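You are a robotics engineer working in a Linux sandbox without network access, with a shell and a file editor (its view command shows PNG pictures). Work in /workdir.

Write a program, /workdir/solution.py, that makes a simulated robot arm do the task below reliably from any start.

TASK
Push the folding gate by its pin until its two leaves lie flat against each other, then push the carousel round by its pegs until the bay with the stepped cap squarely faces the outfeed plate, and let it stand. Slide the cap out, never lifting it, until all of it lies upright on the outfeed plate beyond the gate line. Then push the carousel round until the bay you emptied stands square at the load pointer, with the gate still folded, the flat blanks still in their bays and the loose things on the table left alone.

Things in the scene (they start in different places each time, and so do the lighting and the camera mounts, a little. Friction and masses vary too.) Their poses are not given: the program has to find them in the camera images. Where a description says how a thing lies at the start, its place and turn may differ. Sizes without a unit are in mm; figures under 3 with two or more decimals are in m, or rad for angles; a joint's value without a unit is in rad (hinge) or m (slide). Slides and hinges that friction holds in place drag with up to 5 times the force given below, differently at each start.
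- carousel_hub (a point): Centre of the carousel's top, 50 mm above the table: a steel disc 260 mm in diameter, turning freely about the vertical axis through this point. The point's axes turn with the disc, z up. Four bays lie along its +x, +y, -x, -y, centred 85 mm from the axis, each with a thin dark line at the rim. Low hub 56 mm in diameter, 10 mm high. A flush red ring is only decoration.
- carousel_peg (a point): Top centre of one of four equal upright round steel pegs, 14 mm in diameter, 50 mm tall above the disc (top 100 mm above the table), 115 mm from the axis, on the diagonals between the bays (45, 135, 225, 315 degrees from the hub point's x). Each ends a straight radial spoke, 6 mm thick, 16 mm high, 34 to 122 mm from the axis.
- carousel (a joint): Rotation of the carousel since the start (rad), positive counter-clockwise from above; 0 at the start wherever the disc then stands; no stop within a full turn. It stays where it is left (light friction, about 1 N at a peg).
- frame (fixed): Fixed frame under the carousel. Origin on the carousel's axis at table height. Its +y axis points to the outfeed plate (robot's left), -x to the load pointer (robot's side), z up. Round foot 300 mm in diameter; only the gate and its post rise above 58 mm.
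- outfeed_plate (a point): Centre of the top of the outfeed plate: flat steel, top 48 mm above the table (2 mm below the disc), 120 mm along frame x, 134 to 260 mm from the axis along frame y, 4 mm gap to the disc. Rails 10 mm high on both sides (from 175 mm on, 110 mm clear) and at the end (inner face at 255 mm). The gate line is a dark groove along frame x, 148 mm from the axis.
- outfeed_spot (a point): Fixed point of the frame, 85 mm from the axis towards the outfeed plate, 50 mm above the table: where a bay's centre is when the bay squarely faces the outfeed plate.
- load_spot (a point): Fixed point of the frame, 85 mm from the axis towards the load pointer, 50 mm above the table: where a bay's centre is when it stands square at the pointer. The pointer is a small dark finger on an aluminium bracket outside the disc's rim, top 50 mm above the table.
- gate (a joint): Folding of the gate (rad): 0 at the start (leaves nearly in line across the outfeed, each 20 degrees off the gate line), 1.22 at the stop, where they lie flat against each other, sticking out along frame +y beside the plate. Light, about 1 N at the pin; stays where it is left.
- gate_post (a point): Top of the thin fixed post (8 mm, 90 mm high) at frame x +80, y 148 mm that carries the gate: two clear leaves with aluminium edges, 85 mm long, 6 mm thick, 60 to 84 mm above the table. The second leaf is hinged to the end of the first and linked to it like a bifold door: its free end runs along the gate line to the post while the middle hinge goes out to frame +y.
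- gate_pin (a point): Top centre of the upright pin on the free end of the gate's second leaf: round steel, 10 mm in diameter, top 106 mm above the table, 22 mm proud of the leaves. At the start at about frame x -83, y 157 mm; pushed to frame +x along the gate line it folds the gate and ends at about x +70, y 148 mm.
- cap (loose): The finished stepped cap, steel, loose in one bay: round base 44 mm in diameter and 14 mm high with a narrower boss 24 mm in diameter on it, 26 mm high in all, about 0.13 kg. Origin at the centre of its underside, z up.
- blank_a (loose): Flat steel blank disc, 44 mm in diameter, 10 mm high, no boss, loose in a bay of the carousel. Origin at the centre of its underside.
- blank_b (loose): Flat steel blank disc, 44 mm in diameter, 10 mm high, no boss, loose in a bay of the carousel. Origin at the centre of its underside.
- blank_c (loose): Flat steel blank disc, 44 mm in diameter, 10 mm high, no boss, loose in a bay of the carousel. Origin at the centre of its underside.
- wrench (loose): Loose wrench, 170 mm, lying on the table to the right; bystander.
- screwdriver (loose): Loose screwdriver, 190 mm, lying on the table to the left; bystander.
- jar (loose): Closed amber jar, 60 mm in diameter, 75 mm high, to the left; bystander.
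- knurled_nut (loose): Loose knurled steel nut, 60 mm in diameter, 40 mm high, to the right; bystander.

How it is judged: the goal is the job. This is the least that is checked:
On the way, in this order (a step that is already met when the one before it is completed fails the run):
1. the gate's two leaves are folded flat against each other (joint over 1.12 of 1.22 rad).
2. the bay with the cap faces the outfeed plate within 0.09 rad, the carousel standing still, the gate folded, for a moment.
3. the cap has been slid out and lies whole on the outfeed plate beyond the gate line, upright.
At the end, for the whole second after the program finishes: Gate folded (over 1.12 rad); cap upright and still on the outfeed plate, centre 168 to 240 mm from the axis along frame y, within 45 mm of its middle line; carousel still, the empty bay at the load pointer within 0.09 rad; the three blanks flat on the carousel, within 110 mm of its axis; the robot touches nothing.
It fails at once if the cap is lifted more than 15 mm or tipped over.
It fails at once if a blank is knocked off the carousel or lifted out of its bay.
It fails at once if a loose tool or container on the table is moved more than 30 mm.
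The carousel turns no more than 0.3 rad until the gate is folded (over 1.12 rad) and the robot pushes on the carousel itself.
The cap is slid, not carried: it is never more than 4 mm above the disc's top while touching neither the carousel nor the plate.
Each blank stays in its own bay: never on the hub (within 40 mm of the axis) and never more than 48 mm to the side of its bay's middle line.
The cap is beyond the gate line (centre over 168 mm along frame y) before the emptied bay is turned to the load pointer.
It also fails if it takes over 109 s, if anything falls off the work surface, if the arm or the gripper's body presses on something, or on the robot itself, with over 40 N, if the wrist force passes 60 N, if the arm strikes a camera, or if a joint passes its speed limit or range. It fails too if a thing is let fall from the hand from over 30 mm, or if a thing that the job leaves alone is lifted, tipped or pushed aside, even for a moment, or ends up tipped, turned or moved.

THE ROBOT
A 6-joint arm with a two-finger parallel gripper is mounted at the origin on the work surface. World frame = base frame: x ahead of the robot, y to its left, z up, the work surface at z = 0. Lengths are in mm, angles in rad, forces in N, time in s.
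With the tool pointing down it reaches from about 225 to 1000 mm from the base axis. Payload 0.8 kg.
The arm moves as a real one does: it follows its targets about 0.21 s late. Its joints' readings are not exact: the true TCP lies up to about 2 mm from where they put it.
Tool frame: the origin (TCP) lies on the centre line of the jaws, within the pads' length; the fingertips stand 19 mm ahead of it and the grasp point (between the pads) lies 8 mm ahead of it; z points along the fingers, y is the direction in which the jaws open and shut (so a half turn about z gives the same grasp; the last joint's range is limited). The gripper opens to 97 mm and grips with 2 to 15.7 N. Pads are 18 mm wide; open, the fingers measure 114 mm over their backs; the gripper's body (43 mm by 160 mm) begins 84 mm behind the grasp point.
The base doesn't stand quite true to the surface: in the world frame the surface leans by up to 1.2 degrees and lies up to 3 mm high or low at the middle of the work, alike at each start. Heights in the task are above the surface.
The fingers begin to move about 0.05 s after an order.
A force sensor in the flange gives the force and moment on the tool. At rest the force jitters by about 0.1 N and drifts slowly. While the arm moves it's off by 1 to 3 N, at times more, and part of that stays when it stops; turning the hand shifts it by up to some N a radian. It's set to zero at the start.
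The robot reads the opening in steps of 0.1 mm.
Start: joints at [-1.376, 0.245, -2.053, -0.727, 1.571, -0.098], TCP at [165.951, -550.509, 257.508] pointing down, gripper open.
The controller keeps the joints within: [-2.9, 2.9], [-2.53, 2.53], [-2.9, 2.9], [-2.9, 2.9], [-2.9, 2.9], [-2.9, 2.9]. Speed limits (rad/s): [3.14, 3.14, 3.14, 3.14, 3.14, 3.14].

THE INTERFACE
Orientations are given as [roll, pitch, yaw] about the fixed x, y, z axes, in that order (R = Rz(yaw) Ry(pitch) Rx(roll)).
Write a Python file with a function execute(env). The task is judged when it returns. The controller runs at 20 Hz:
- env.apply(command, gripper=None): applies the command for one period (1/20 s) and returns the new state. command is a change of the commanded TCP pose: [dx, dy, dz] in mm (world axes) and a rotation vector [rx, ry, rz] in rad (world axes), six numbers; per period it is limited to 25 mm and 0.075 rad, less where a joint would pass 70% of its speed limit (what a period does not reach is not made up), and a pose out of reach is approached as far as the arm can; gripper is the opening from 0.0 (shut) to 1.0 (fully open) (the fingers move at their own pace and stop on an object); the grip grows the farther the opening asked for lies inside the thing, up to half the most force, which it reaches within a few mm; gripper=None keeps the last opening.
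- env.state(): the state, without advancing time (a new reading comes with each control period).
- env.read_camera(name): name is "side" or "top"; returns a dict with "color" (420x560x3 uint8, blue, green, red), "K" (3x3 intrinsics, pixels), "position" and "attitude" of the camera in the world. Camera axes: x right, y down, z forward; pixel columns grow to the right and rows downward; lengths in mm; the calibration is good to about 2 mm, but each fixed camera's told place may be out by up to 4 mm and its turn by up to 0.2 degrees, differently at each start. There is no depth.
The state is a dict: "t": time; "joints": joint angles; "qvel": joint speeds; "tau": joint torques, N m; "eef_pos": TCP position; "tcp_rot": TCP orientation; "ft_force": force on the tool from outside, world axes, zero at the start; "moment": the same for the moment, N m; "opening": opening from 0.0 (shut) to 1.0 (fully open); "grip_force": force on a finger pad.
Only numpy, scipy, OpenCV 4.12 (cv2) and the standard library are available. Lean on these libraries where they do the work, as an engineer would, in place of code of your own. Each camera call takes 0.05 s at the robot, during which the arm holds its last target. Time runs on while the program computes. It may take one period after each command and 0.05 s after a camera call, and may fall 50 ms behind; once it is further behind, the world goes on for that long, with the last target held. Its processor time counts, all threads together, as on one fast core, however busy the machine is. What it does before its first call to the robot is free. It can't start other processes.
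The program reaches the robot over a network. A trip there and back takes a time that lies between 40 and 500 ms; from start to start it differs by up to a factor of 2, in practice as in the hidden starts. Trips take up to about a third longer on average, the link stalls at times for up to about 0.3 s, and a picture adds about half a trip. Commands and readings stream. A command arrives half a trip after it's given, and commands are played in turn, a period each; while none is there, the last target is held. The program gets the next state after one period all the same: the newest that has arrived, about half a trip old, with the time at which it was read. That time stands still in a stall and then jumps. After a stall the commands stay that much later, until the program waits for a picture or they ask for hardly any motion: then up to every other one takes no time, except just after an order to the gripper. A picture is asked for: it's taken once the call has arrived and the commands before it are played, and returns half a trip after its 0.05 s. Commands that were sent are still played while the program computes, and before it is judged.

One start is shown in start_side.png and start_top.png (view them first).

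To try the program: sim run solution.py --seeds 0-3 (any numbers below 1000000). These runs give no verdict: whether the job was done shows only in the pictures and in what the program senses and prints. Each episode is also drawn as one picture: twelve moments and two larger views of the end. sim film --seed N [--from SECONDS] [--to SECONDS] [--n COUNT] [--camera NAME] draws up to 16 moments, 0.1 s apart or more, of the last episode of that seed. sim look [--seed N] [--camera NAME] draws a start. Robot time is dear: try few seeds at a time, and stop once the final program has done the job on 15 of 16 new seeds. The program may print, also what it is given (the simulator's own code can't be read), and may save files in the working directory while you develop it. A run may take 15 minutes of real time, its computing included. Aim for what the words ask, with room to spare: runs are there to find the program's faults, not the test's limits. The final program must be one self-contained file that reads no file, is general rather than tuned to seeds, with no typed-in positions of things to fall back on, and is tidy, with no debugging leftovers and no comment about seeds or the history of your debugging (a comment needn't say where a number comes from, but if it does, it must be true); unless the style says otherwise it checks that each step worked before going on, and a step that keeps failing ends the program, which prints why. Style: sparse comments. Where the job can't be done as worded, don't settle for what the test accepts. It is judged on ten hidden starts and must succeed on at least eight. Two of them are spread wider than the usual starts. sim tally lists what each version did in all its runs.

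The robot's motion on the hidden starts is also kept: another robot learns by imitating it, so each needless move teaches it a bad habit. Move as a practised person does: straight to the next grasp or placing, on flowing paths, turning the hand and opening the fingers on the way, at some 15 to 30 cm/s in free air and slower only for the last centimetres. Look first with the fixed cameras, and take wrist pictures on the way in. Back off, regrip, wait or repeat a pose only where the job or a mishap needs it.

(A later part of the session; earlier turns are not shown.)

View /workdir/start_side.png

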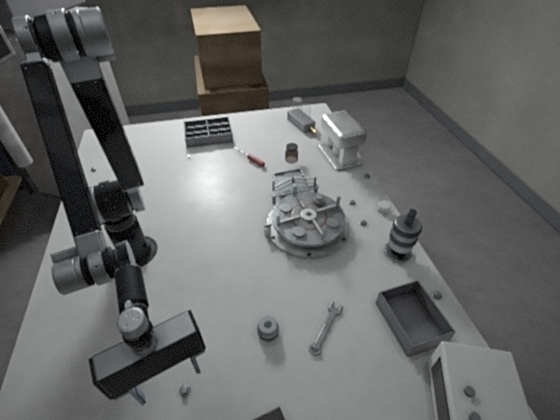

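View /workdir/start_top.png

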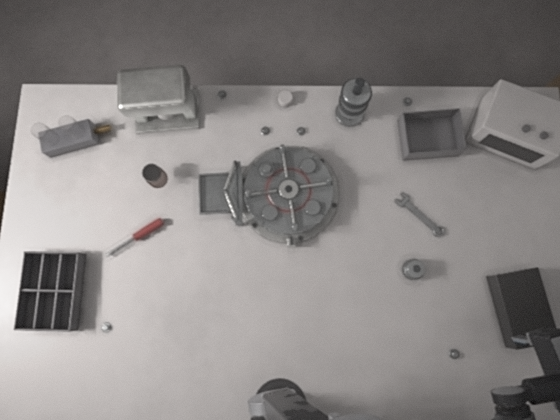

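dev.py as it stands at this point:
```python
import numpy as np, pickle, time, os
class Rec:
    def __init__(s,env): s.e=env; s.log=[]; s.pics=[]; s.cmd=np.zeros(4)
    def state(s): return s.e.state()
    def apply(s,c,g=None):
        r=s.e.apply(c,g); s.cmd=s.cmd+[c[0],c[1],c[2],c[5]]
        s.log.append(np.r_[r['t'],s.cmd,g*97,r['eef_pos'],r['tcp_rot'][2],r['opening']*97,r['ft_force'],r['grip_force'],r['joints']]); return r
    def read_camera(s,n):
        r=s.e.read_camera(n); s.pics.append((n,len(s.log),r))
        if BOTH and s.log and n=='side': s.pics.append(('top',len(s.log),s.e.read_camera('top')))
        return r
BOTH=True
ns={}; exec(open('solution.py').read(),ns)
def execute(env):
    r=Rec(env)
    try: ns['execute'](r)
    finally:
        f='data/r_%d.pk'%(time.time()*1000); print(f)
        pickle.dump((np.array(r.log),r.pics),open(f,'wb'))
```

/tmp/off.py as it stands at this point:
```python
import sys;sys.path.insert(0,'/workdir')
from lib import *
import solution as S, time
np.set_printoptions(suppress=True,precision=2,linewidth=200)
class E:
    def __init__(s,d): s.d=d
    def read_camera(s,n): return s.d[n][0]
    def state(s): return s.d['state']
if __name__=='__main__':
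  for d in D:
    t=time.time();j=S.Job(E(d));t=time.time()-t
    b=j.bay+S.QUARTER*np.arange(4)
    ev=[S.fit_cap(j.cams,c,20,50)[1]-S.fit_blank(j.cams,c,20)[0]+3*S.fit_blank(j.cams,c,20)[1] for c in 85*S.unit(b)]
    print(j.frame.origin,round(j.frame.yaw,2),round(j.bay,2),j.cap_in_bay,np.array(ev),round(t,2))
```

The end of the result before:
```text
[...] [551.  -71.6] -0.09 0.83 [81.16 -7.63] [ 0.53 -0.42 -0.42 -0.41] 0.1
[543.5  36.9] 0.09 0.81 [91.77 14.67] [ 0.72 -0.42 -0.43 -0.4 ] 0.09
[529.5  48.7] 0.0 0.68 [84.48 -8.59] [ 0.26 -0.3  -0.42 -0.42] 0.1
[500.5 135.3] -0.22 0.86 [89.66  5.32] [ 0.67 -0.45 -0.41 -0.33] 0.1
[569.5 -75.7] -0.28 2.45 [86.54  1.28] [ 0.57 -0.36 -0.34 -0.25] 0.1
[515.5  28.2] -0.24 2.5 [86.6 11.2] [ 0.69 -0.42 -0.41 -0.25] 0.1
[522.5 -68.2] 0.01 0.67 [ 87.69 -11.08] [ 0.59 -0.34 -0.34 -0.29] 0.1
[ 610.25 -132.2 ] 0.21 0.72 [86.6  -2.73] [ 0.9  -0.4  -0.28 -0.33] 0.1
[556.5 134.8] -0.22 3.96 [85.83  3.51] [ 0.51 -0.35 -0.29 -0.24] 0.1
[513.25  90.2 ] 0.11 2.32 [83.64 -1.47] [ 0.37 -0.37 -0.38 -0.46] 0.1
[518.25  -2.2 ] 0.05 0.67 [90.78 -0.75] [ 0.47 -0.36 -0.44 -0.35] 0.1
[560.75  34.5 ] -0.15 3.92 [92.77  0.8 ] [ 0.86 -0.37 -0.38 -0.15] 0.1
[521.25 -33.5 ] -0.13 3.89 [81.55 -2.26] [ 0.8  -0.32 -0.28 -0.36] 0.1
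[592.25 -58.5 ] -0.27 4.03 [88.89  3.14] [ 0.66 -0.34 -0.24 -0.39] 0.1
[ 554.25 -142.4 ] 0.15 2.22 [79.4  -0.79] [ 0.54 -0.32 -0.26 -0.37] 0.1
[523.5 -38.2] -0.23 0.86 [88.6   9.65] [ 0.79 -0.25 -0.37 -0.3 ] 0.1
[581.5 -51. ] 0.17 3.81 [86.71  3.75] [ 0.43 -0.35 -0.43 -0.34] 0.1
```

```bash
cd /workdir; sim run dev.py --seeds 1-3
```

```text
seed 1: ran (32.18 s, 0.07 s of it while the program computed)
  peaks (forces smoothed over 0.04 s; joint_speed as a share of its limit): {'wrist_N': 19.97, 'joint_speed': 0.49}
  printed:
    gate 5.0 0.9376760563380291 [-16.37856975  -0.84472947  12.59370249] [ 1.25433538 -0.13922324]
    gate 10.0 6.000642087821046 [-17.16082672  -1.01901903  12.63564267] [ 6.27200534 -0.12334105]
    bay 0.05160183660255235 [-7.70361618  3.84750273 -1.84586591] 0.005219552609776305
    bay 0.03360183660255256 [-8.7528827   1.69008268 -2.30167895] 0.005219552609776305
    bay -0.017398163397447597 [ 5.52475271  3.05770401 -1.22201243] 0.005219552609776305
    Done.
    data/r_1799218102261.pk
seed 2: ran (28.67 s, 0.07 s of it while the program computed)
  peaks (forces smoothed over 0.04 s; joint_speed as a share of its limit): {'wrist_N': 19.5, 'joint_speed': 0.47}
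  printed:
    gate 5.0 3.7223073736536882 [-17.3714914   -0.10922544  11.31706946] [1.38802439 0.07568826]
    bay 0.015601836602552321 [-2.10510259  3.48951647 -0.4513222 ] 0.005219552609776305
    bay -0.050398163397447515 [-1.67851601  1.45554682  0.42333252] 0.005219552609776305
    bay -0.03539816339744739 [-2.37290036  2.42764073 -0.09462008] 0.005219552609776305
    Done.
    data/r_1799218100676.pk
seed 3: ran (24.03 s, 0.07 s of it while the program computed)
  peaks (forces smoothed over 0.04 s; joint_speed as a share of its limit): {'wrist_N': 20.35, 'joint_speed': 0.32}
  printed:
    gate 5.0 2.899575393537697 [-15.71279389   0.7419522   13.06507405] [ 2.28256279 -0.15491998]
    bay 0.0036018366025523108 [ 1.97773777 -1.12162658 -0.2869977 ] 0.005219552609776305
    bay -0.02039816339744771 [ 1.28145722  1.12063934 -2.52088375] 0.005219552609776305
    Done.
    data/r_1799218097530.pk
seed 1 drawn, picture: /workdir/pics/film_28_1.png
seed 2 drawn, picture: /workdir/pics/film_28_2.png
seed 3 drawn, picture: /workdir/pics/film_28_3.png
3 run
```

View /workdir/pics/film_28_1.png

```bash
cd /tmp; cat > rv.py <<'E'
import sys
from off import *
def load(f):
    L,P=pickle.load(open(f,'rb'))
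    j=S.Job(E({'top':[P[0][2]],'side':[P[1][2]],'state':D[0]['state']}))
    return L,P,j
def setshot(cam,shot):
    cam.env=E({cam.name:[shot]});cam.shoot()
def rect(cam,shot,z=60,half=200,res=1.3):
    xy=np.array([0,60])-S.grid(half,res)
    q=(cam.frame.to_world(xy,z)-cam.position)@cam.matrix
    return cv2.remap(shot['color'],(q[...,0]/q[...,2]).astype('f4'),(q[...,1]/q[...,2]).astype('f4'),cv2.INTER_CUBIC)
if __name__=='__main__':
  rows=[]
  for f in sys.argv[1:]:
    L,P,j=load(f)
    for nm in('side','top'):
        r=[rect(getattr(j,n),s) for n,i,s in P[2:] if n==nm]
        if r: rows.append(tile(r[:6]+[np.zeros_like(r[0])]*(6-len(r[:6])),6))
    prev=None
    for n,i,s in P[2:]:
        cam=getattr(j,n);setshot(cam,s)
        try: print(n,i,round(S.find_bay(cam,0.),3),end=' | ')
        except S.Failure as e: print(n,i,'x',end=' | ')
    print()
  cv2.imwrite('/tmp/a.png',np.vstack(rows))
E
python3 rv.py /workdir/data/r_*.pk
```

View /tmp/a.png

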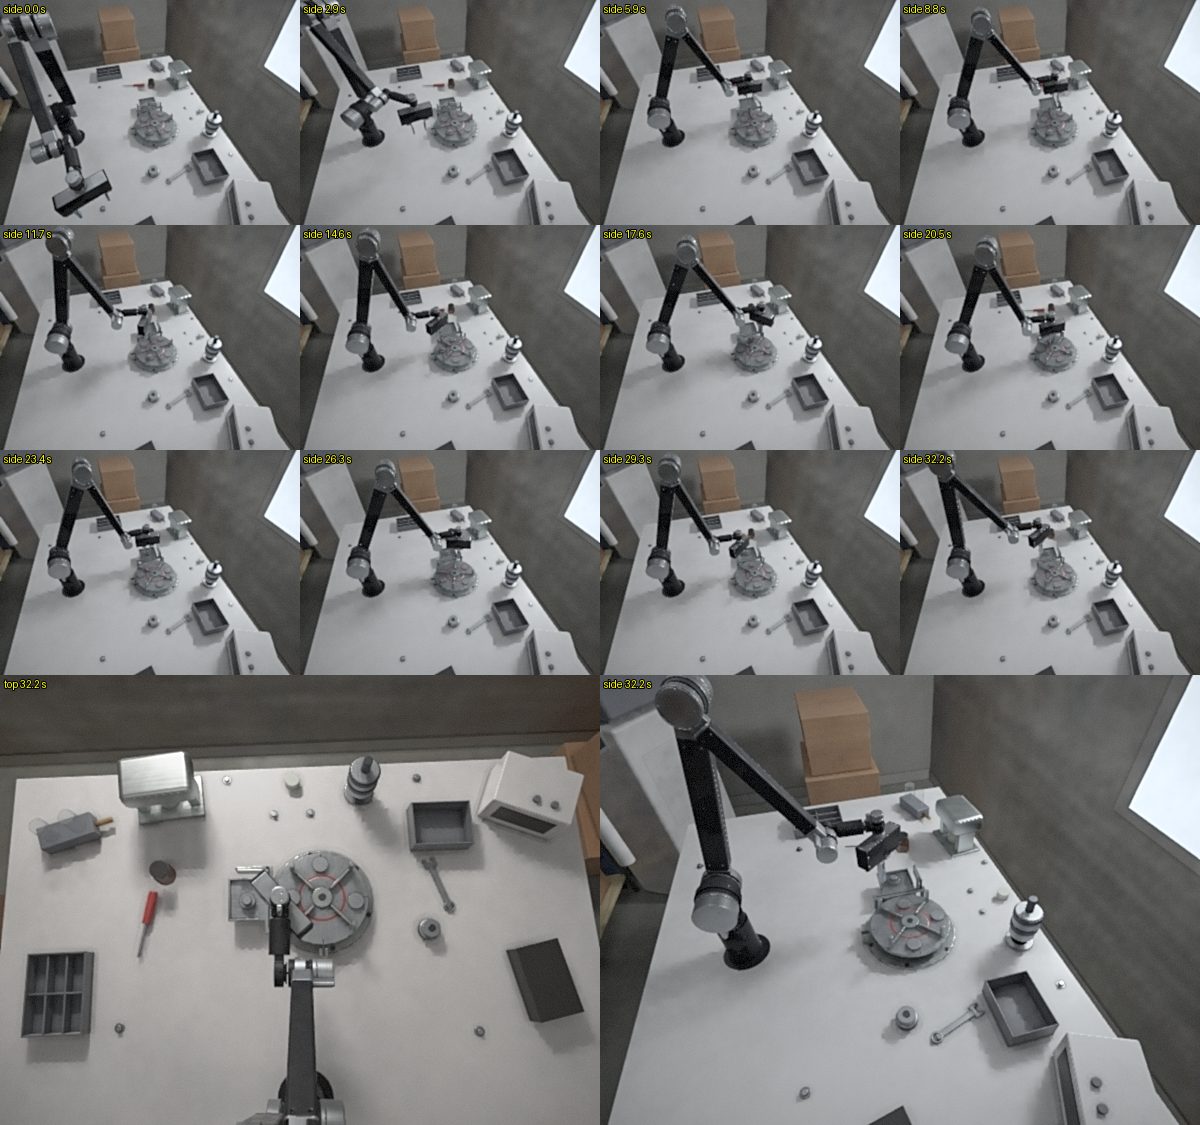

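```text
side 193 0.004 | top 193 0.001 | side 257 0.013 | top 257 0.01 | side 363 -0.02 | top 363 -0.002 | side 388 0.001 | top 388 0.004 | 
side 266 0.016 | top 266 0.001 | side 328 0.01 | top 328 -0.002 | side 434 -0.05 | top 434 -0.047 | side 440 -0.035 | top 440 -0.047 | side 465 -0.032 | top 465 -0.038 | 
side 315 0.052 | top 315 0.046 | side 321 0.034 | top 321 0.049 | side 387 0.034 | top 387 0.037 | side 492 -0.017 | top 492 -0.005 | side 517 -0.005 | top 517 -0.002 |
```

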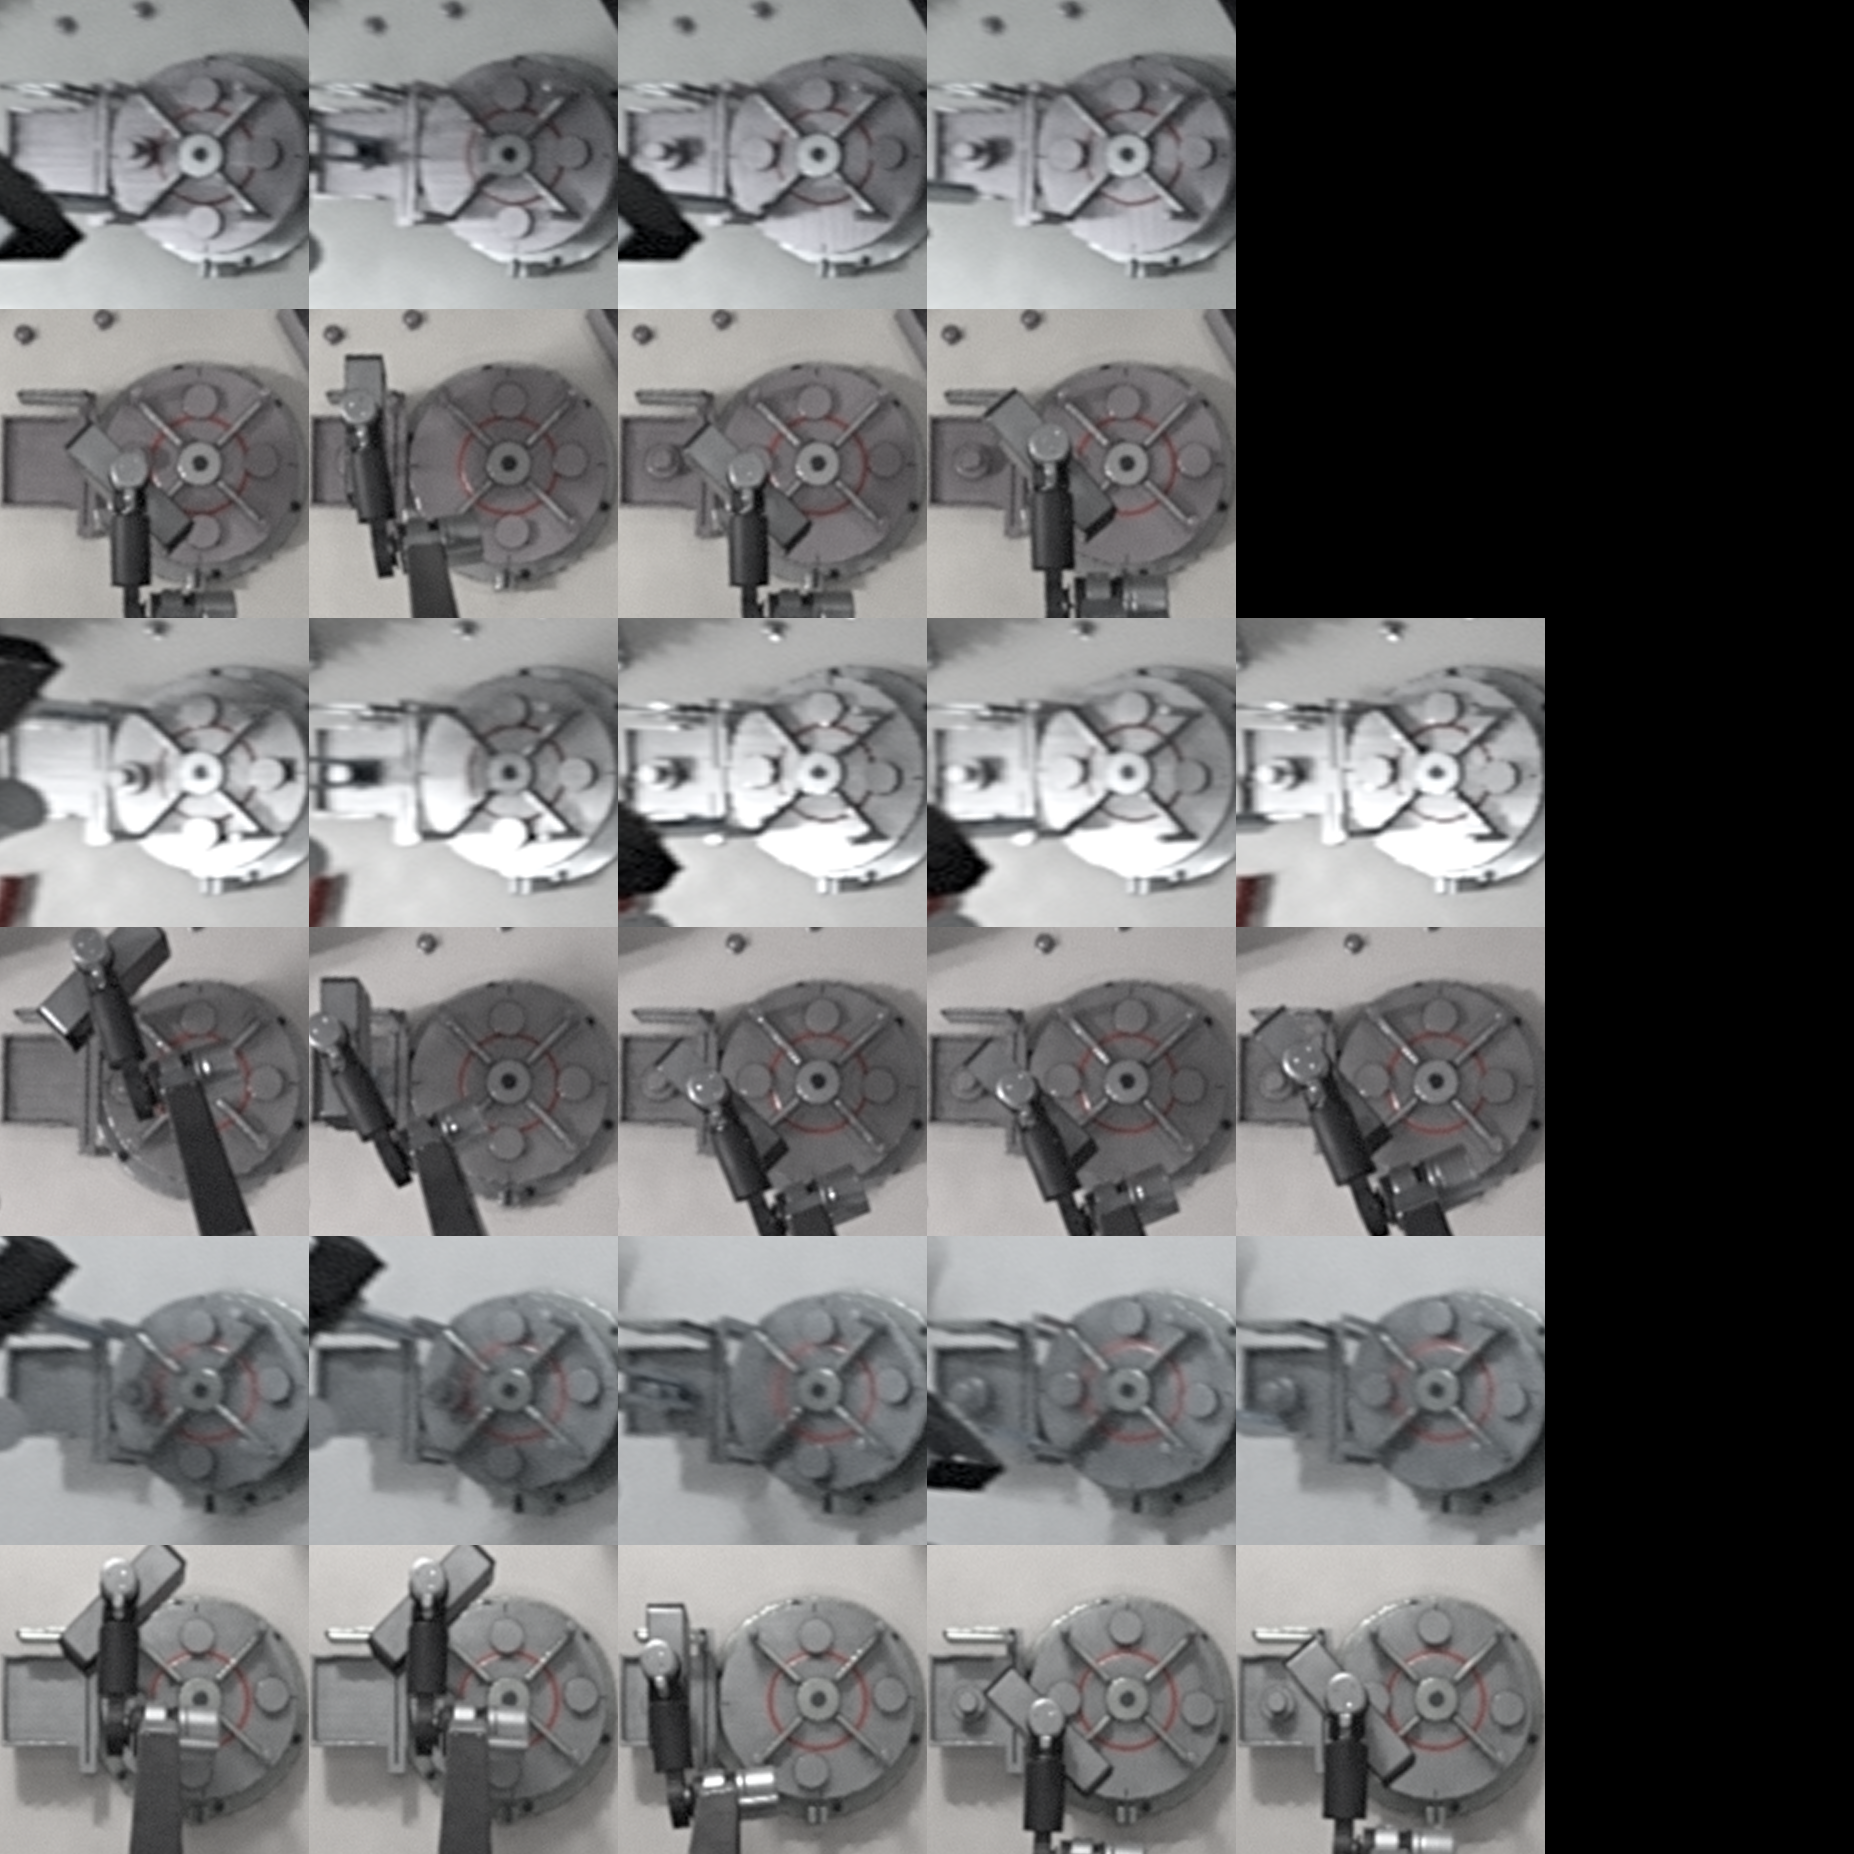

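```bash
cd /tmp; cat > lg.py <<'E'
from rv import *
np.set_printoptions(suppress=True,precision=1,linewidth=200)
L,P,j=load(sys.argv[1]);st=int(sys.argv[2])
p0=L[0,6:9]
print('t cmd(xyz) gap | act(xyz) yaw open F grip v')
for i in range(0,len(L),st):
    r=L[i];c,cz=j.frame.from_world(p0+r[1:4]);a,az=j.frame.from_world(r[6:9])
    F=np.r_[S.turned(r[11:13],-j.frame.yaw),r[13]]
    print(i,'%.2f'%r[0],np.r_[c,cz-19,r[5]],np.r_[a,az-19,np.degrees(r[9]-j.frame.yaw),r[10]],F,'%.1f'%r[14],'%.0f'%(np.linalg.norm(L[i,1:4]-L[max(i-1,0),1:4])*20))
E
python3 lg.py /workdir/data/r_1799218102261.pk 3
```

```text
t cmd(xyz) gap | act(xyz) yaw open F grip v
0 0.82 [-352.1 -490.6  230.8   96.9] [-352.4 -491.4  230.9  -72.    97. ] [-0.1 -0.1 -0. ] 0.0 0
3 0.97 [-348.9 -481.1  229.6   95.9] [-352.4 -491.4  230.9  -72.    97. ] [-0.1 -0.1 -0.2] 0.0 96
6 1.12 [-341.6 -459.9  226.8   93.8] [-352.4 -491.4  230.9  -72.    96.8] [ 0.1  0.1 -0. ] 0.0 178
9 1.27 [-330.3 -427.3  222.5   90.5] [-352.2 -491.4  232.3  -72.2   96.1] [0.1 0.1 0.5] 0.0 260
12 1.43 [-316.8 -388.1  217.3   86.6] [-348.4 -480.9  231.6  -72.6   94. ] [ 1.3  0.6 -0.5] 0.0 279
15 1.57 [-303.3 -348.9  212.1   82.7] [-340.3 -457.7  227.7  -73.1   91. ] [-0.3  0.9 -1.1] 0.0 279
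18 1.73 [-289.8 -309.7  206.9   78.8] [-329.3 -427.   223.9  -74.    87.3] [-1.1 -0.3 -0. ] 0.0 279
21 1.88 [-276.3 -270.6  201.7   74.8] [-316.3 -390.5  219.2  -75.    83.4] [0.2 0.9 1.7] 0.0 279
24 2.02 [-262.7 -231.4  196.5   70.9] [-302.8 -351.9  214.1  -76.    79.5] [-0.2 -0.2 -0.4] 0.0 279
27 2.17 [-249.2 -192.2  191.3   67. ] [-289.1 -312.9  209.   -77.1   75.6] [ 1.4  1.5 -0.5] 0.0 279
30 2.33 [-235.7 -153.   186.1   63.1] [-275.5 -273.7  203.8  -78.2   71.6] [ 0.1 -0.1  0.5] 0.0 279
33 2.48 [-222.2 -113.8  180.9   59.2] [-261.8 -234.6  198.6  -79.3   67.7] [-0.3 -0.2 -0.6] 0.0 279
36 2.62 [-208.7  -74.6  175.7   55.2] [-248.2 -195.4  193.4  -80.4   63.8] [-0.5  0.6  1.4] 0.0 279
39 2.77 [-195.2  -35.5  170.5   51.3] [-234.6 -156.3  188.2  -81.5   59.9] [-1.4 -0.3  1.4] 0.0 279
42 2.91 [-181.7    3.6  165.4   47.4] [-222.5 -121.5  183.5  -82.5   56.2] [-1.  -0.9 -0.2] 0.0 276
45 3.07 [-168.8   41.1  160.4   43.6] [-208.   -80.4  180.1  -83.6   52.1] [-1.8 -0.5 -0.1] 0.0 262
48 3.22 [-156.6   76.5  155.7   40.1] [-194.2  -41.4  176.2  -84.7   48.2] [-0.2  0.2 -0.7] 0.0 247
51 3.38 [-145.1  109.8  151.3   36.8] [-181.4   -0.1  169.9  -85.8   44.3] [-1.1 -1.1 -0.5] 0.0 232
54 3.52 [-135.8  136.8  147.6   34.1] [-173.2   35.9  162.9  -86.8   40.9] [-3.2 -0.4  0.2] 0.0 165
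57 3.67 [-130.6  151.8  138.8   32.6] [-160.4   72.9  158.2  -87.8   37.3] [-1.9 -0.5 -1.4] 0.0 111
60 3.83 [-128.7  157.4  120.8   32. ] [-149.3  105.3  154.   -88.6   34.6] [-0.7 -0.7 -0.9] 0.0 147
63 3.98 [-128.6  157.4  101.5   32. ] [-140.4  131.1  149.5  -89.3   32.8] [-2.4 -0.1 -1.3] 0.0 105
66 4.12 [-122.8  157.3   93.5   32. ] [-134.8  147.1  140.5  -89.7   32. ] [-1.4 -1.   0.5] 0.0 67
69 4.28 [-115.3  157.1   93.    32. ] [-129.1  154.4  125.6  -89.9   32. ] [-0.6 -0.1  0.2] 0.0 45
72 4.42 [-106.6  156.9   93.    32. ] [-125.9  156.4  109.9  -90.    32. ] [-1.5 -1.7  0.6] 0.0 69
75 4.58 [-91.3 156.   93.   32. ] [-125.   156.6   98.5  -90.    32. ] [-0.6 -0.4  0.5] 0.0 119
78 4.72 [-73.4 154.9  93.   32. ] [-117.7  157.4   95.   -90.    32. ] [-1.3 -0.5  0.2] 0.0 120
81 4.88 [-55.5 153.8  93.   32. ] [-106.7  158.2   94.5  -89.8   32. ] [-2.8 -1.2  1.5] 0.8 120
84 5.03 [-37.5 152.7  93.   32. ] [-91.3 156.9  94.  -89.9  32. ] [-2.4 -1.3  0.5] 0.5 120
87 5.17 [-19.7 151.6  93.   32. ] [-74.5 155.2  93.9 -89.9  32. ] [-2.4 -0.9  0.7] 0.3 117
90 5.33 [ -3.8 150.6  93.   32. ] [-55.6 153.6  93.8 -90.   32. ] [-2.9 -0.8  0.7] 0.3 102
93 5.47 [ 10.  149.8  93.   32. ] [-37.8 152.3  93.7 -90.   32. ] [-2.  -0.7 -0.3] 0.2 87
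96 5.62 [ 21.5 149.2  93.   32. ] [-20.3 151.2  93.7 -90.   32. ] [-2.7 -0.4  0.1] 0.2 72
99 5.78 [ 30.7 148.7  93.   32. ] [ -4.5 150.3  93.7 -90.   32. ] [-2.  -0.2 -0.2] 0.2 57
102 5.92 [ 37.5 148.4  93.   32. ] [  9.2 149.4  93.7 -90.   32. ] [-2.6  0.1 -0.7] 0.2 42
105 6.07 [ 42.3 148.1  93.   32. ] [ 20.1 148.8  93.7 -90.   32. ] [-0.9 -1.   0.7] 0.2 28
108 6.22 [ 44.8 148.   93.   32. ] [ 29.8 148.3  93.7 -90.   32. ] [-2.   0.2  0.3] 0.2 9
111 6.37 [ 45.5 148.   93.   32. ] [ 36.5 148.   93.8 -90.   32. ] [-2.1 -0.8 -0.7] 0.1 0
114 6.53 [ 45.5 148.   93.   32. ] [ 40.4 147.8  93.2 -90.   31.9] [-10.   -1.2   7.4] 4.8 0
117 6.67 [ 45.5 148.   93.   32. ] [ 40.8 147.8  92.7 -90.   31.8] [-16.4  -1.   12.4] 7.9 0
120 6.83 [ 45.5 148.   93.   32. ] [ 41.4 147.8  92.6 -90.   30.8] [-16.7  -1.1  12.6] 8.0 0
123 6.97 [ 45.5 148.   93.   32. ] [ 41.7 147.9  92.6 -90.   30.3] [-16.7  -1.2  12.5] 8.0 0
126 7.12 [ 45.5 148.   93.   32. ] [ 41.7 147.9  92.6 -90.   30.1] [-16.4  -1.3  12.7] 8.0 0
129 7.28 [ 45.5 148.   93.   32. ] [ 41.7 147.9  92.6 -90.   30.1] [-16.4  -1.5  12.4] 8.0 0
132 7.42 [ 45.5 148.   93.   32. ] [ 41.7 147.9  92.6 -90.   30.1] [-16.7  -1.5  12.4] 8.0 0
135 7.57 [ 45.5 148.   93.   32. ] [ 41.8 147.9  92.6 -90.   30.1] [-16.7  -1.3  12.5] 8.0 0
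138 7.72 [ 45.5 148.   93.   32. ] [ 41.8 147.9  92.6 -90.   30.1] [-16.5  -1.3  12.7] 8.0 0
141 7.88 [ 46.1 148.   93.   32. ] [ 41.8 147.9  92.6 -90.   30.1] [-16.4  -1.4  12.4] 8.0 13
144 8.03 [ 48.9 148.   93.   32. ] [ 41.7 147.9  92.6 -90.   30.1] [-16.7  -1.3  12.4] 8.0 17
147 8.18 [ 50.2 148.   93.   32. ] [ 41.8 147.9  92.6 -90.   30.1] [-16.5  -1.2  12.7] 8.0 6
150 8.32 [ 50.5 148.   93.   32. ] [ 42.7 147.9  92.6 -90.   28.1] [-16.8  -2.   12.6] 8.0 0
153 8.47 [ 50.5 148.   93.   32. ] [ 44.9 147.9  92.6 -90.   23.8] [-17.   -1.2  12.2] 8.0 0
156 8.62 [ 50.5 148.   93.   32. ] [ 46.2 147.9  92.6 -90.   21.3] [-17.   -1.2  12.7] 8.0 0
159 8.78 [ 50.5 148.   93.   32. ] [ 46.6 147.9  92.6 -90.   20.3] [-17.3  -1.2  12.3] 8.0 0
162 8.93 [ 50.5 148.   93.   32. ] [ 46.7 147.9  92.6 -90.   20.1] [-17.6  -1.2  12.7] 8.0 0
165 9.07 [ 50.5 148.   93.   32. ] [ 46.8 147.9  92.6 -90.   20. ] [-17.5  -1.3  12.7] 8.0 0
168 9.22 [ 50.5 148.   93.   32. ] [ 46.8 147.9  92.6 -90.   20. ] [-17.2  -1.1  12.6] 8.0 0
171 9.38 [ 50.5 148.   93.   32. ] [ 46.8 147.9  92.6 -90.   20. ] [-17.4  -1.6  12.8] 8.0 0
174 9.53 [ 50.5 148.   93.   32. ] [ 46.8 147.9  92.7 -90.   20. ] [-17.4  -1.4  12.6] 8.0 0
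177 9.68 [ 50.5 148.   93.   32. ] [ 46.8 147.9  92.6 -90.   20. ] [-17.2  -1.   12.7] 8.0 0
180 9.82 [ 47.8 148.   93.   24.7] [ 46.8 147.9  92.6 -90.   20. ] [-17.4  -1.2  12.7] 8.0 39
183 9.97 [ 42.5 148.   96.6  10.1] [ 46.8 147.9  92.6 -90.   20. ] [-17.3  -1.   12.7] 8.0 48
186 10.12 [ 42.4 147.8 110.7  10. ] [ 46.8 147.9  92.6 -90.   20. ] [-17.4  -1.1  12.9] 8.0 107
189 10.28 [ 39.7 144.5 119.2   9.8] [ 47.7 147.9  93.2 -90.   11.9] [-1.4 -0.7 -0.2] 0.0 54
192 10.43 [ 32.8 136.  120.    9.4] [ 46.9 147.9  97.4 -90.   10.1] [-1.2 -0.4  0. ] 0.0 90
195 10.57 [ 21.3 121.8 120.    8.6] [ 44.1 146.8 109.9 -89.5   9.9] [-0.9 -0.3 -0.8] 0.0 137
198 10.72 [  6.3 103.2 120.    7.6] [ 40.4 142.9 118.5 -87.3   9.5] [-0.7 -0.5 -0.3] 0.0 162
201 10.88 [ -9.   84.3 120.    6.6] [ 32.5 134.3 120.2 -82.6   8.7] [-0.7  0.1  0.1] 0.0 162
204 11.03 [-24.2  65.3 120.    5.6] [ 21.3 120.4 120.6 -75.    7.8] [-1.  -0.1  0.3] 0.0 162
207 11.18 [-39.5  46.4 120.    4.6] [  7.3 102.9 120.7 -65.6   6.8] [0.1 0.8 0.6] 0.0 162
210 11.32 [-54.8  27.5 120.    3.6] [ -6.8  85.3 120.8 -56.1   5.8] [1.2 4.6 0.7] 0.0 162
213 11.47 [-70.1   8.6 120.    2.6] [-22.8  65.4 120.8 -45.3   4.8] [ 2.6  1.7 -1.4] 0.0 162
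216 11.62 [-85.3 -10.3 120.    1.6] [-38.1  46.5 120.8 -35.    3.8] [ 2.   2.4 -0.2] 0.0 160
219 11.78 [-97.5 -25.4 120.    0.8] [-53.4  27.5 120.8 -24.7   2.8] [ 2.1  4.  -0. ] 0.0 114
222 11.92 [-105.2  -35.   119.7    0.3] [-67.8   9.6 120.8 -15.    1.8] [2.4 5.7 0.7] 0.0 66
225 12.07 [-108.6  -39.2  112.9    0. ] [-83.3  -9.5 120.8  -4.6   0.9] [ 3.3  6.8 -1.6] 0.0 69
228 12.22 [-109.   -39.7   96.     0. ] [-95.3 -24.1 120.8   3.3   0.5] [0.9 7.6 1.7] 0.0 125
231 12.38 [-109.4  -38.4   85.5    0. ] [-103.   -33.8  119.9    8.5    0.5] [ 1.2  6.5 -0.4] 0.0 48
234 12.51 [-110.7  -33.4   84.     0. ] [-105.3  -38.7  117.4   10.9    0.5] [0.8 7.6 2.4] 0.0 35
237 12.67 [-112.   -28.3   84.     0. ] [-106.9  -40.3  103.    11.9    0.5] [1.6 7.2 1.5] 0.0 35
240 12.82 [-113.3  -23.2   84.     0. ] [-108.7  -39.7   91.6   11.     0.5] [1.7 7.1 0.5] 0.0 35
243 12.97 [-114.8  -16.5   84.     0. ] [-110.7  -36.3   87.1    8.8    0.5] [2.2 6.7 0.7] 0.0 59
246 13.12 [-115.9   -3.8   84.     0. ] [-111.9  -31.4   86.2    6.3    0.5] [1.9 7.  0.6] 0.0 94
249 13.28 [-115.5   10.2   84.     0. ] [-112.8  -27.4   86.     3.6    0.5] [1.6 2.9 2.8] 2.0 94
252 13.43 [-113.4   24.1   84.     0. ] [-113.8  -19.9   85.4   -0.5    0.5] [2.2 1.5 2.5] 2.1 94
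255 13.56 [-109.7   37.7   84.     0. ] [-114.7   -9.5   84.6   -5.6    0.5] [1.7 0.9 3.8] 2.0 94
258 13.72 [-104.3   50.6   84.     0. ] [-114.6    5.4   84.   -12.9    0.5] [1.6 0.9 2.1] 2.0 94
261 13.88 [-97.4  62.9  84.    0. ] [-113.2   19.2   84.   -19.8    0.5] [ 3.9 -0.2  0.4] 1.8 94
264 14.03 [-89.1  74.2  84.    0. ] [-112.3   33.    83.8  -26.7    0.5] [ 2.3 -1.1 -0.3] 1.8 94
267 14.18 [-79.5  84.4  84.    0. ] [-108.5   46.1   84.1  -33.7    0.5] [ 2.6 -0.7 -0.2] 1.8 94
270 14.32 [-68.7  93.4  84.    0. ] [-102.6   57.6   84.   -40.2    0.5] [-0.3 -0.6  0.2] 1.9 94
273 14.47 [-56.9 101.1  84.    0. ] [-94.4  69.7  83.9 -47.5   0.5] [-2.9  1.1  1.9] 2.0 94
276 14.62 [-44.3 107.2  84.    0. ] [-85.3  80.   83.7 -54.4   0.5] [-2.7  1.1  2.9] 2.0 94
279 14.78 [-31.  111.8  84.    0. ] [-74.9  89.3  83.5 -61.3   0.5] [-2.8  0.7  1.8] 2.1 94
282 14.93 [-17.2 114.7  84.    0. ] [-63.4  97.1  83.3 -68.2   0.5] [-4.5  0.2  1.9] 2.0 94
285 15.07 [ -3.2 115.9  84.    0. ] [-51.7 103.2  83.1 -74.8   0.5] [-4.3  0.7  2.3] 2.0 94
288 15.22 [ 10.8 115.5  84.    0. ] [-37.8 108.4  82.9 -82.1   0.5] [-5.6  1.8  0.2] 2.1 94
291 15.38 [ 24.7 113.3  84.    0. ] [-24.2 111.8  82.9 -89.    0.5] [-4.5  1.1  0.3] 2.2 94
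294 15.53 [ 38.2 109.5  84.    0. ] [-10.2 113.4  82.8 -95.9   0.5] [-6.6  3.6  0.8] 2.1 94
297 15.68 [ 50.4 104.5  84.    0. ] [   4.   113.6   82.8 -102.8    0.5] [-6.8  3.3 -0.1] 2.1 81
300 15.82 [59.4 99.6 84.   0. ] [  17.6  113.    82.8 -109.6    0.5] [-7.5 -1.2  0.2] 1.8 62
303 15.97 [65.6 95.7 84.   0. ] [  31.   110.5   82.8 -116.3    0.5] [-7.6 -0.7  0.8] 1.9 42
306 16.12 [69.2 93.1 84.   0. ] [  43.   106.8   82.8 -122.5    0.5] [-7.5  1.5 -1.1] 1.9 23
309 16.27 [70.4 92.3 84.   0. ] [  51.9  103.1   82.8 -127.2    0.5] [-6.8  4.5 -1.2] 1.9 6
312 16.42 [70.4 92.3 84.   0. ] [  58.6   99.7   82.8 -130.9    0.5] [-6.4  3.9 -1.1] 1.9 0
315 17.40 [70.4 92.3 84.   0. ] [  70.3   91.6   84.7 -135.     0.5] [-8.7  1.5 -2. ] 1.7 0
318 17.55 [70.4 92.3 84.   0. ] [  70.4   91.6   84.7 -135.     0.5] [-8.7  1.5 -2.3] 1.7 0
321 18.52 [70.  92.5 84.   0. ] [  70.4   91.6   84.7 -135.     0.5] [-8.7  1.6 -2.1] 1.7 8
324 18.68 [65.8 95.5 84.   0. ] [  70.4   91.6   84.7 -135.     0.5] [-8.8  1.6 -2.4] 1.7 49
327 18.82 [58.6 95.1 84.   1.1] [  70.4   91.6   84.7 -135.     0.5] [-8.6  1.5 -2.1] 1.7 55
330 18.98 [48.8 87.1 84.   4. ] [  70.4   91.5   84.7 -134.4    0.5] [-8.9  0.9 -1.4] 1.7 97
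333 19.12 [34.6 75.3 84.   8.4] [  70.2   91.6   84.9 -132.     0.9] [-5.3 -0.7 -0.3] 0.0 136
336 19.26 [18.9 62.4 84.  13.1] [  64.7   91.8   83.9 -127.8    3.2] [-3.4 -1.4 -0.5] 0.0 130
339 19.43 [ 7.  52.5 84.  16.8] [  53.9   86.3   83.9 -120.2    7.5] [-2.8 -0.6  0.5] 0.0 90
342 19.57 [-0.4 46.4 83.3 19. ] [  40.4   75.4   83.9 -111.    12.3] [-2.6 -0.4 -0.3] 0.0 52
345 19.72 [-3.4 44.  75.3 19.9] [  26.8   64.1   83.9 -102.    16.1] [-3.1 -0.8  0.3] 0.0 76
348 19.88 [-3.6 43.8 65.2 20. ] [ 14.4  53.7  84.  -93.7  18.6] [-1.  -0.6 -0.2] 0.0 59
351 20.02 [-3.7 44.2 57.2 20. ] [  7.5  47.8  82.8 -88.9  19.7] [-1.6 -0.4 -0.6] 0.0 44
354 20.18 [-4.2 50.  56.  20. ] [  4.7  44.4  79.7 -86.3  20. ] [-1.  -0.   1.5] 0.0 44
357 20.32 [-4.7 58.7 56.  20. ] [  0.1  43.6  68.6 -85.5  20. ] [-0.6 -0.4 -0.1] 0.0 74
360 20.48 [-4.7 75.1 56.  20. ] [ -2.5  43.9  60.2 -85.4  20. ] [-0.3 -0.8 -0.4] 0.0 115
363 20.62 [-4.6 92.4 56.  20. ] [ -3.6  47.1  57.7 -85.5  20. ] [-1.1 -2.1  0.1] 0.0 115
366 20.77 [ -4.4 109.7  56.   20. ] [ -3.8  57.7  57.4 -85.8  20. ] [-0.7 -1.4  0.3] 0.4 116
369 20.93 [ -4.3 127.2  55.8  20. ] [ -4.3  73.7  57.1 -86.6  20. ] [-0.9 -2.1  1. ] 0.5 118
372 21.07 [ -4.3 144.9  55.2  20. ] [ -5.3  90.8  56.7 -87.7  20. ] [-1.5 -2.6  1.4] 0.6 118
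375 21.23 [ -4.3 160.5  54.6  20. ] [ -7.1 108.1  55.8 -88.8  20. ] [-1.8 -1.5 -1. ] 0.3 91
378 21.38 [ -4.3 170.5  54.2  20. ] [ -8.6 125.5  54.7 -89.5  20. ] [-1.7 -2.6  0.3] 0.4 55
381 21.52 [ -4.3 174.9  54.   20. ] [ -6.6 142.2  54.9 -89.9  20. ] [-1.5 -0.7 -0.8] 0.2 14
384 21.68 [ -4.3 175.4  54.   20. ] [ -5.1 158.2  54.9 -89.9  20. ] [-1.2 -1.   0.1] 0.3 0
387 22.67 [ -4.3 174.7  54.2  20. ] [ -4.2 174.9  54.8 -90.   20. ] [-1.1 -1.6  0.6] 0.4 16
390 22.81 [ -4.3 166.2  56.9  20. ] [ -4.2 175.   54.8 -90.   20. ] [-1.  -1.4  0.8] 0.4 70
393 22.97 [ -4.3 163.4  67.   20. ] [ -4.2 175.   54.8 -90.   20. ] [-1.2 -1.4  0.7] 0.4 92
396 23.12 [ -4.3 163.4  87.7  20. ] [ -4.3 174.8  54.7 -89.9  20. ] [-0.9 -0.7  0.2] 0.2 150
399 23.27 [ -4.3 163.4 108.4  20. ] [ -4.2 169.7  55.7 -89.8  20. ] [-1.  -0.2 -0.6] 0.0 120
402 23.42 [ -1.4 160.6 118.4  19.4] [ -4.  165.5  67.9 -89.9  20. ] [-1.   0.1 -0.2] 0.0 60
405 23.56 [  6.5 152.6 120.   17.9] [ -6.1 163.9  85.5 -90.   20. ] [-1.7 -0.2 -0.6] 0.0 93
408 23.72 [ 20.3 139.  120.   15.2] [ -6.  163.1 104.6 -90.1  19.6] [-2.3 -1.2 -0.2] 0.0 147
411 23.87 [ 39.1 120.4 120.   11.5] [ -1.4 159.6 115.7 -91.9  18.2] [-2.2  0.  -0.2] 0.0 183
414 24.02 [ 58.6 101.1 120.    7.7] [  7.2 151.5 120.3 -95.9  15.7] [-2.2  0.5 -0.9] 0.0 183
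417 24.17 [ 76.7  83.2 120.    4.2] [  21.5  138.3  125.  -102.6   12.2] [-3.1 -0.1  1.2] 0.0 154
420 24.32 [ 89.3  70.7 120.    1.7] [  39.1  121.   125.5 -111.1    8.4] [-1.9 -2.7  0.7] 0.0 100
423 24.46 [ 96.1  64.  117.3   0.4] [  56.9  103.3  125.6 -119.8    4.9] [-3.3 -1.2  0.6] 0.0 59
426 24.61 [ 98.1  62.  105.    0. ] [  74.2   86.1  125.7 -128.1    2.2] [-4.5 -0.  -0.1] 0.0 110
429 24.77 [98.  62.1 89.   0. ] [  87.6   72.7  125.5 -134.5    0.6] [-3.7 -0.7 -0.8] 0.0 81
432 24.92 [95.7 65.1 84.   0. ] [  94.5   65.4  121.3 -138.1    0.5] [-5.8  0.5 -0.1] 0.0 39
435 25.07 [92.5 69.2 84.   0. ] [  97.4   62.7  107.2 -139.5    0.5] [-5.1 -0.4  0.6] 0.0 35
438 25.22 [89.3 73.4 84.   0. ] [  99.1   62.1   93.7 -139.6    0.5] [-5.5  0.4  0.3] 0.0 35
441 25.37 [85.9 77.7 84.   0. ] [  98.5   62.2   88.6 -138.1    0.5] [-5.3 -0.4 -0.2] 0.0 39
444 25.52 [79.  84.9 84.   0. ] [  93.9   65.8   85.6 -135.8    0.5] [-5.3 -0.3 -1. ] 0.0 81
447 25.67 [68.3 93.8 84.   0. ] [  91.1   69.9   84.2 -133.2    0.5] [-1.8 -3.9  2.9] 2.0 93
450 25.82 [ 56.5 101.3  84.    0. ] [  86.8   75.6   82.5 -129.9    0.5] [-2.7 -2.9  2.7] 2.0 93
453 25.97 [ 43.8 107.4  84.    0. ] [  79.5   82.8   82.4 -124.9    0.5] [-1.3 -4.1  3.2] 2.0 93
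456 26.12 [ 30.6 111.9  84.    0. ] [  69.5   90.9   82.3 -118.6    0.5] [-1.1 -4.7  1.4] 2.0 93
459 26.26 [ 16.9 114.7  84.    0. ] [  58.5   98.    82.2 -112.2    0.5] [ 0.7 -4.6  1.5] 1.9 93
462 26.42 [  2.9 115.9  84.    0. ] [  45.3  104.5   82.2 -104.9    0.5] [ 0.2 -4.3  1. ] 1.9 93
465 26.57 [-11.1 115.4  84.    0. ] [ 32.1 109.2  82.1 -98.    0.5] [ 1.8 -3.3 -0.4] 1.9 93
468 26.72 [-25.  113.3  84.    0. ] [ 18.4 112.2  82.1 -91.    0.5] [ 1.6 -3.3  0.1] 1.9 93
471 26.87 [-38.4 109.4  84.    0. ] [  4.5 113.7  82.1 -84.1   0.5] [ 3.4 -2.1 -0.2] 1.9 93
474 27.02 [-50.5 104.4  84.    0. ] [ -9.4 113.8  82.2 -77.1   0.5] [ 4.6 -1.1  0.6] 1.8 81
477 27.17 [-59.5  99.6  84.    0. ] [-23.3 113.9  82.4 -69.9   0.5] [ 4.6 -0.8 -0.2] 1.9 62
480 27.31 [-65.6  95.7  84.    0. ] [-36.  111.9  82.5 -63.3   0.5] [ 5.2 -0.  -0. ] 1.8 42
483 27.47 [-69.2  93.1  84.    0. ] [-48.5 107.6  82.5 -56.7   0.5] [ 5.1  1.  -1.5] 1.7 23
486 27.61 [-70.4  92.3  84.    0. ] [-57.2 103.4  82.5 -51.9   0.5] [6.2 2.7 0.1] 1.7 6
489 27.77 [-70.4  92.3  84.    0. ] [-64.   99.4  82.5 -48.    0.5] [ 5.3  2.6 -0.6] 1.6 0
492 28.74 [-70.   92.5  84.    0. ] [-70.5  92.2  84.6 -45.    0.5] [ 3.   6.4 -1.2] 1.8 8
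495 28.89 [-65.9  95.4  84.    0. ] [-70.5  92.1  84.6 -45.    0.5] [ 3.1  6.5 -1. ] 1.8 47
498 29.03 [-62.4  97.8  87.9   0. ] [-70.5  92.   84.6 -45.    0.5] [ 3.1  6.6 -0.7] 1.8 48
501 29.19 [-62.1  98.  102.4   0. ] [-70.5  91.9  84.6 -45.8   0.5] [ 3.2  6.2 -1.3] 1.8 123
504 29.34 [-62.1  98.  128.1   0. ] [-68.2  91.4  85.2 -48.1   0.5] [0.9 1.4 0.1] 0.0 191
507 29.49 [-62.1  98.  149.6   0. ] [-64.8  93.7  89.5 -49.5   0.5] [ 1.5  1.9 -0.1] 0.0 117
510 29.63 [-62.1  98.  159.2   0. ] [-63.4  95.3 103.9 -49.9   0.5] [ 2.9  1.4 -0.4] 0.0 36
513 29.79 [-62.1  98.  160.    0. ] [-62.5  95.7 128.1 -50.1   0.5] [ 1.1  2.  -0.3] 0.0 0
516 29.94 [-62.1  98.  160.    0. ] [-62.   95.8 147.6 -50.1   0.5] [1.6 2.2 0.3] 0.0 0
```

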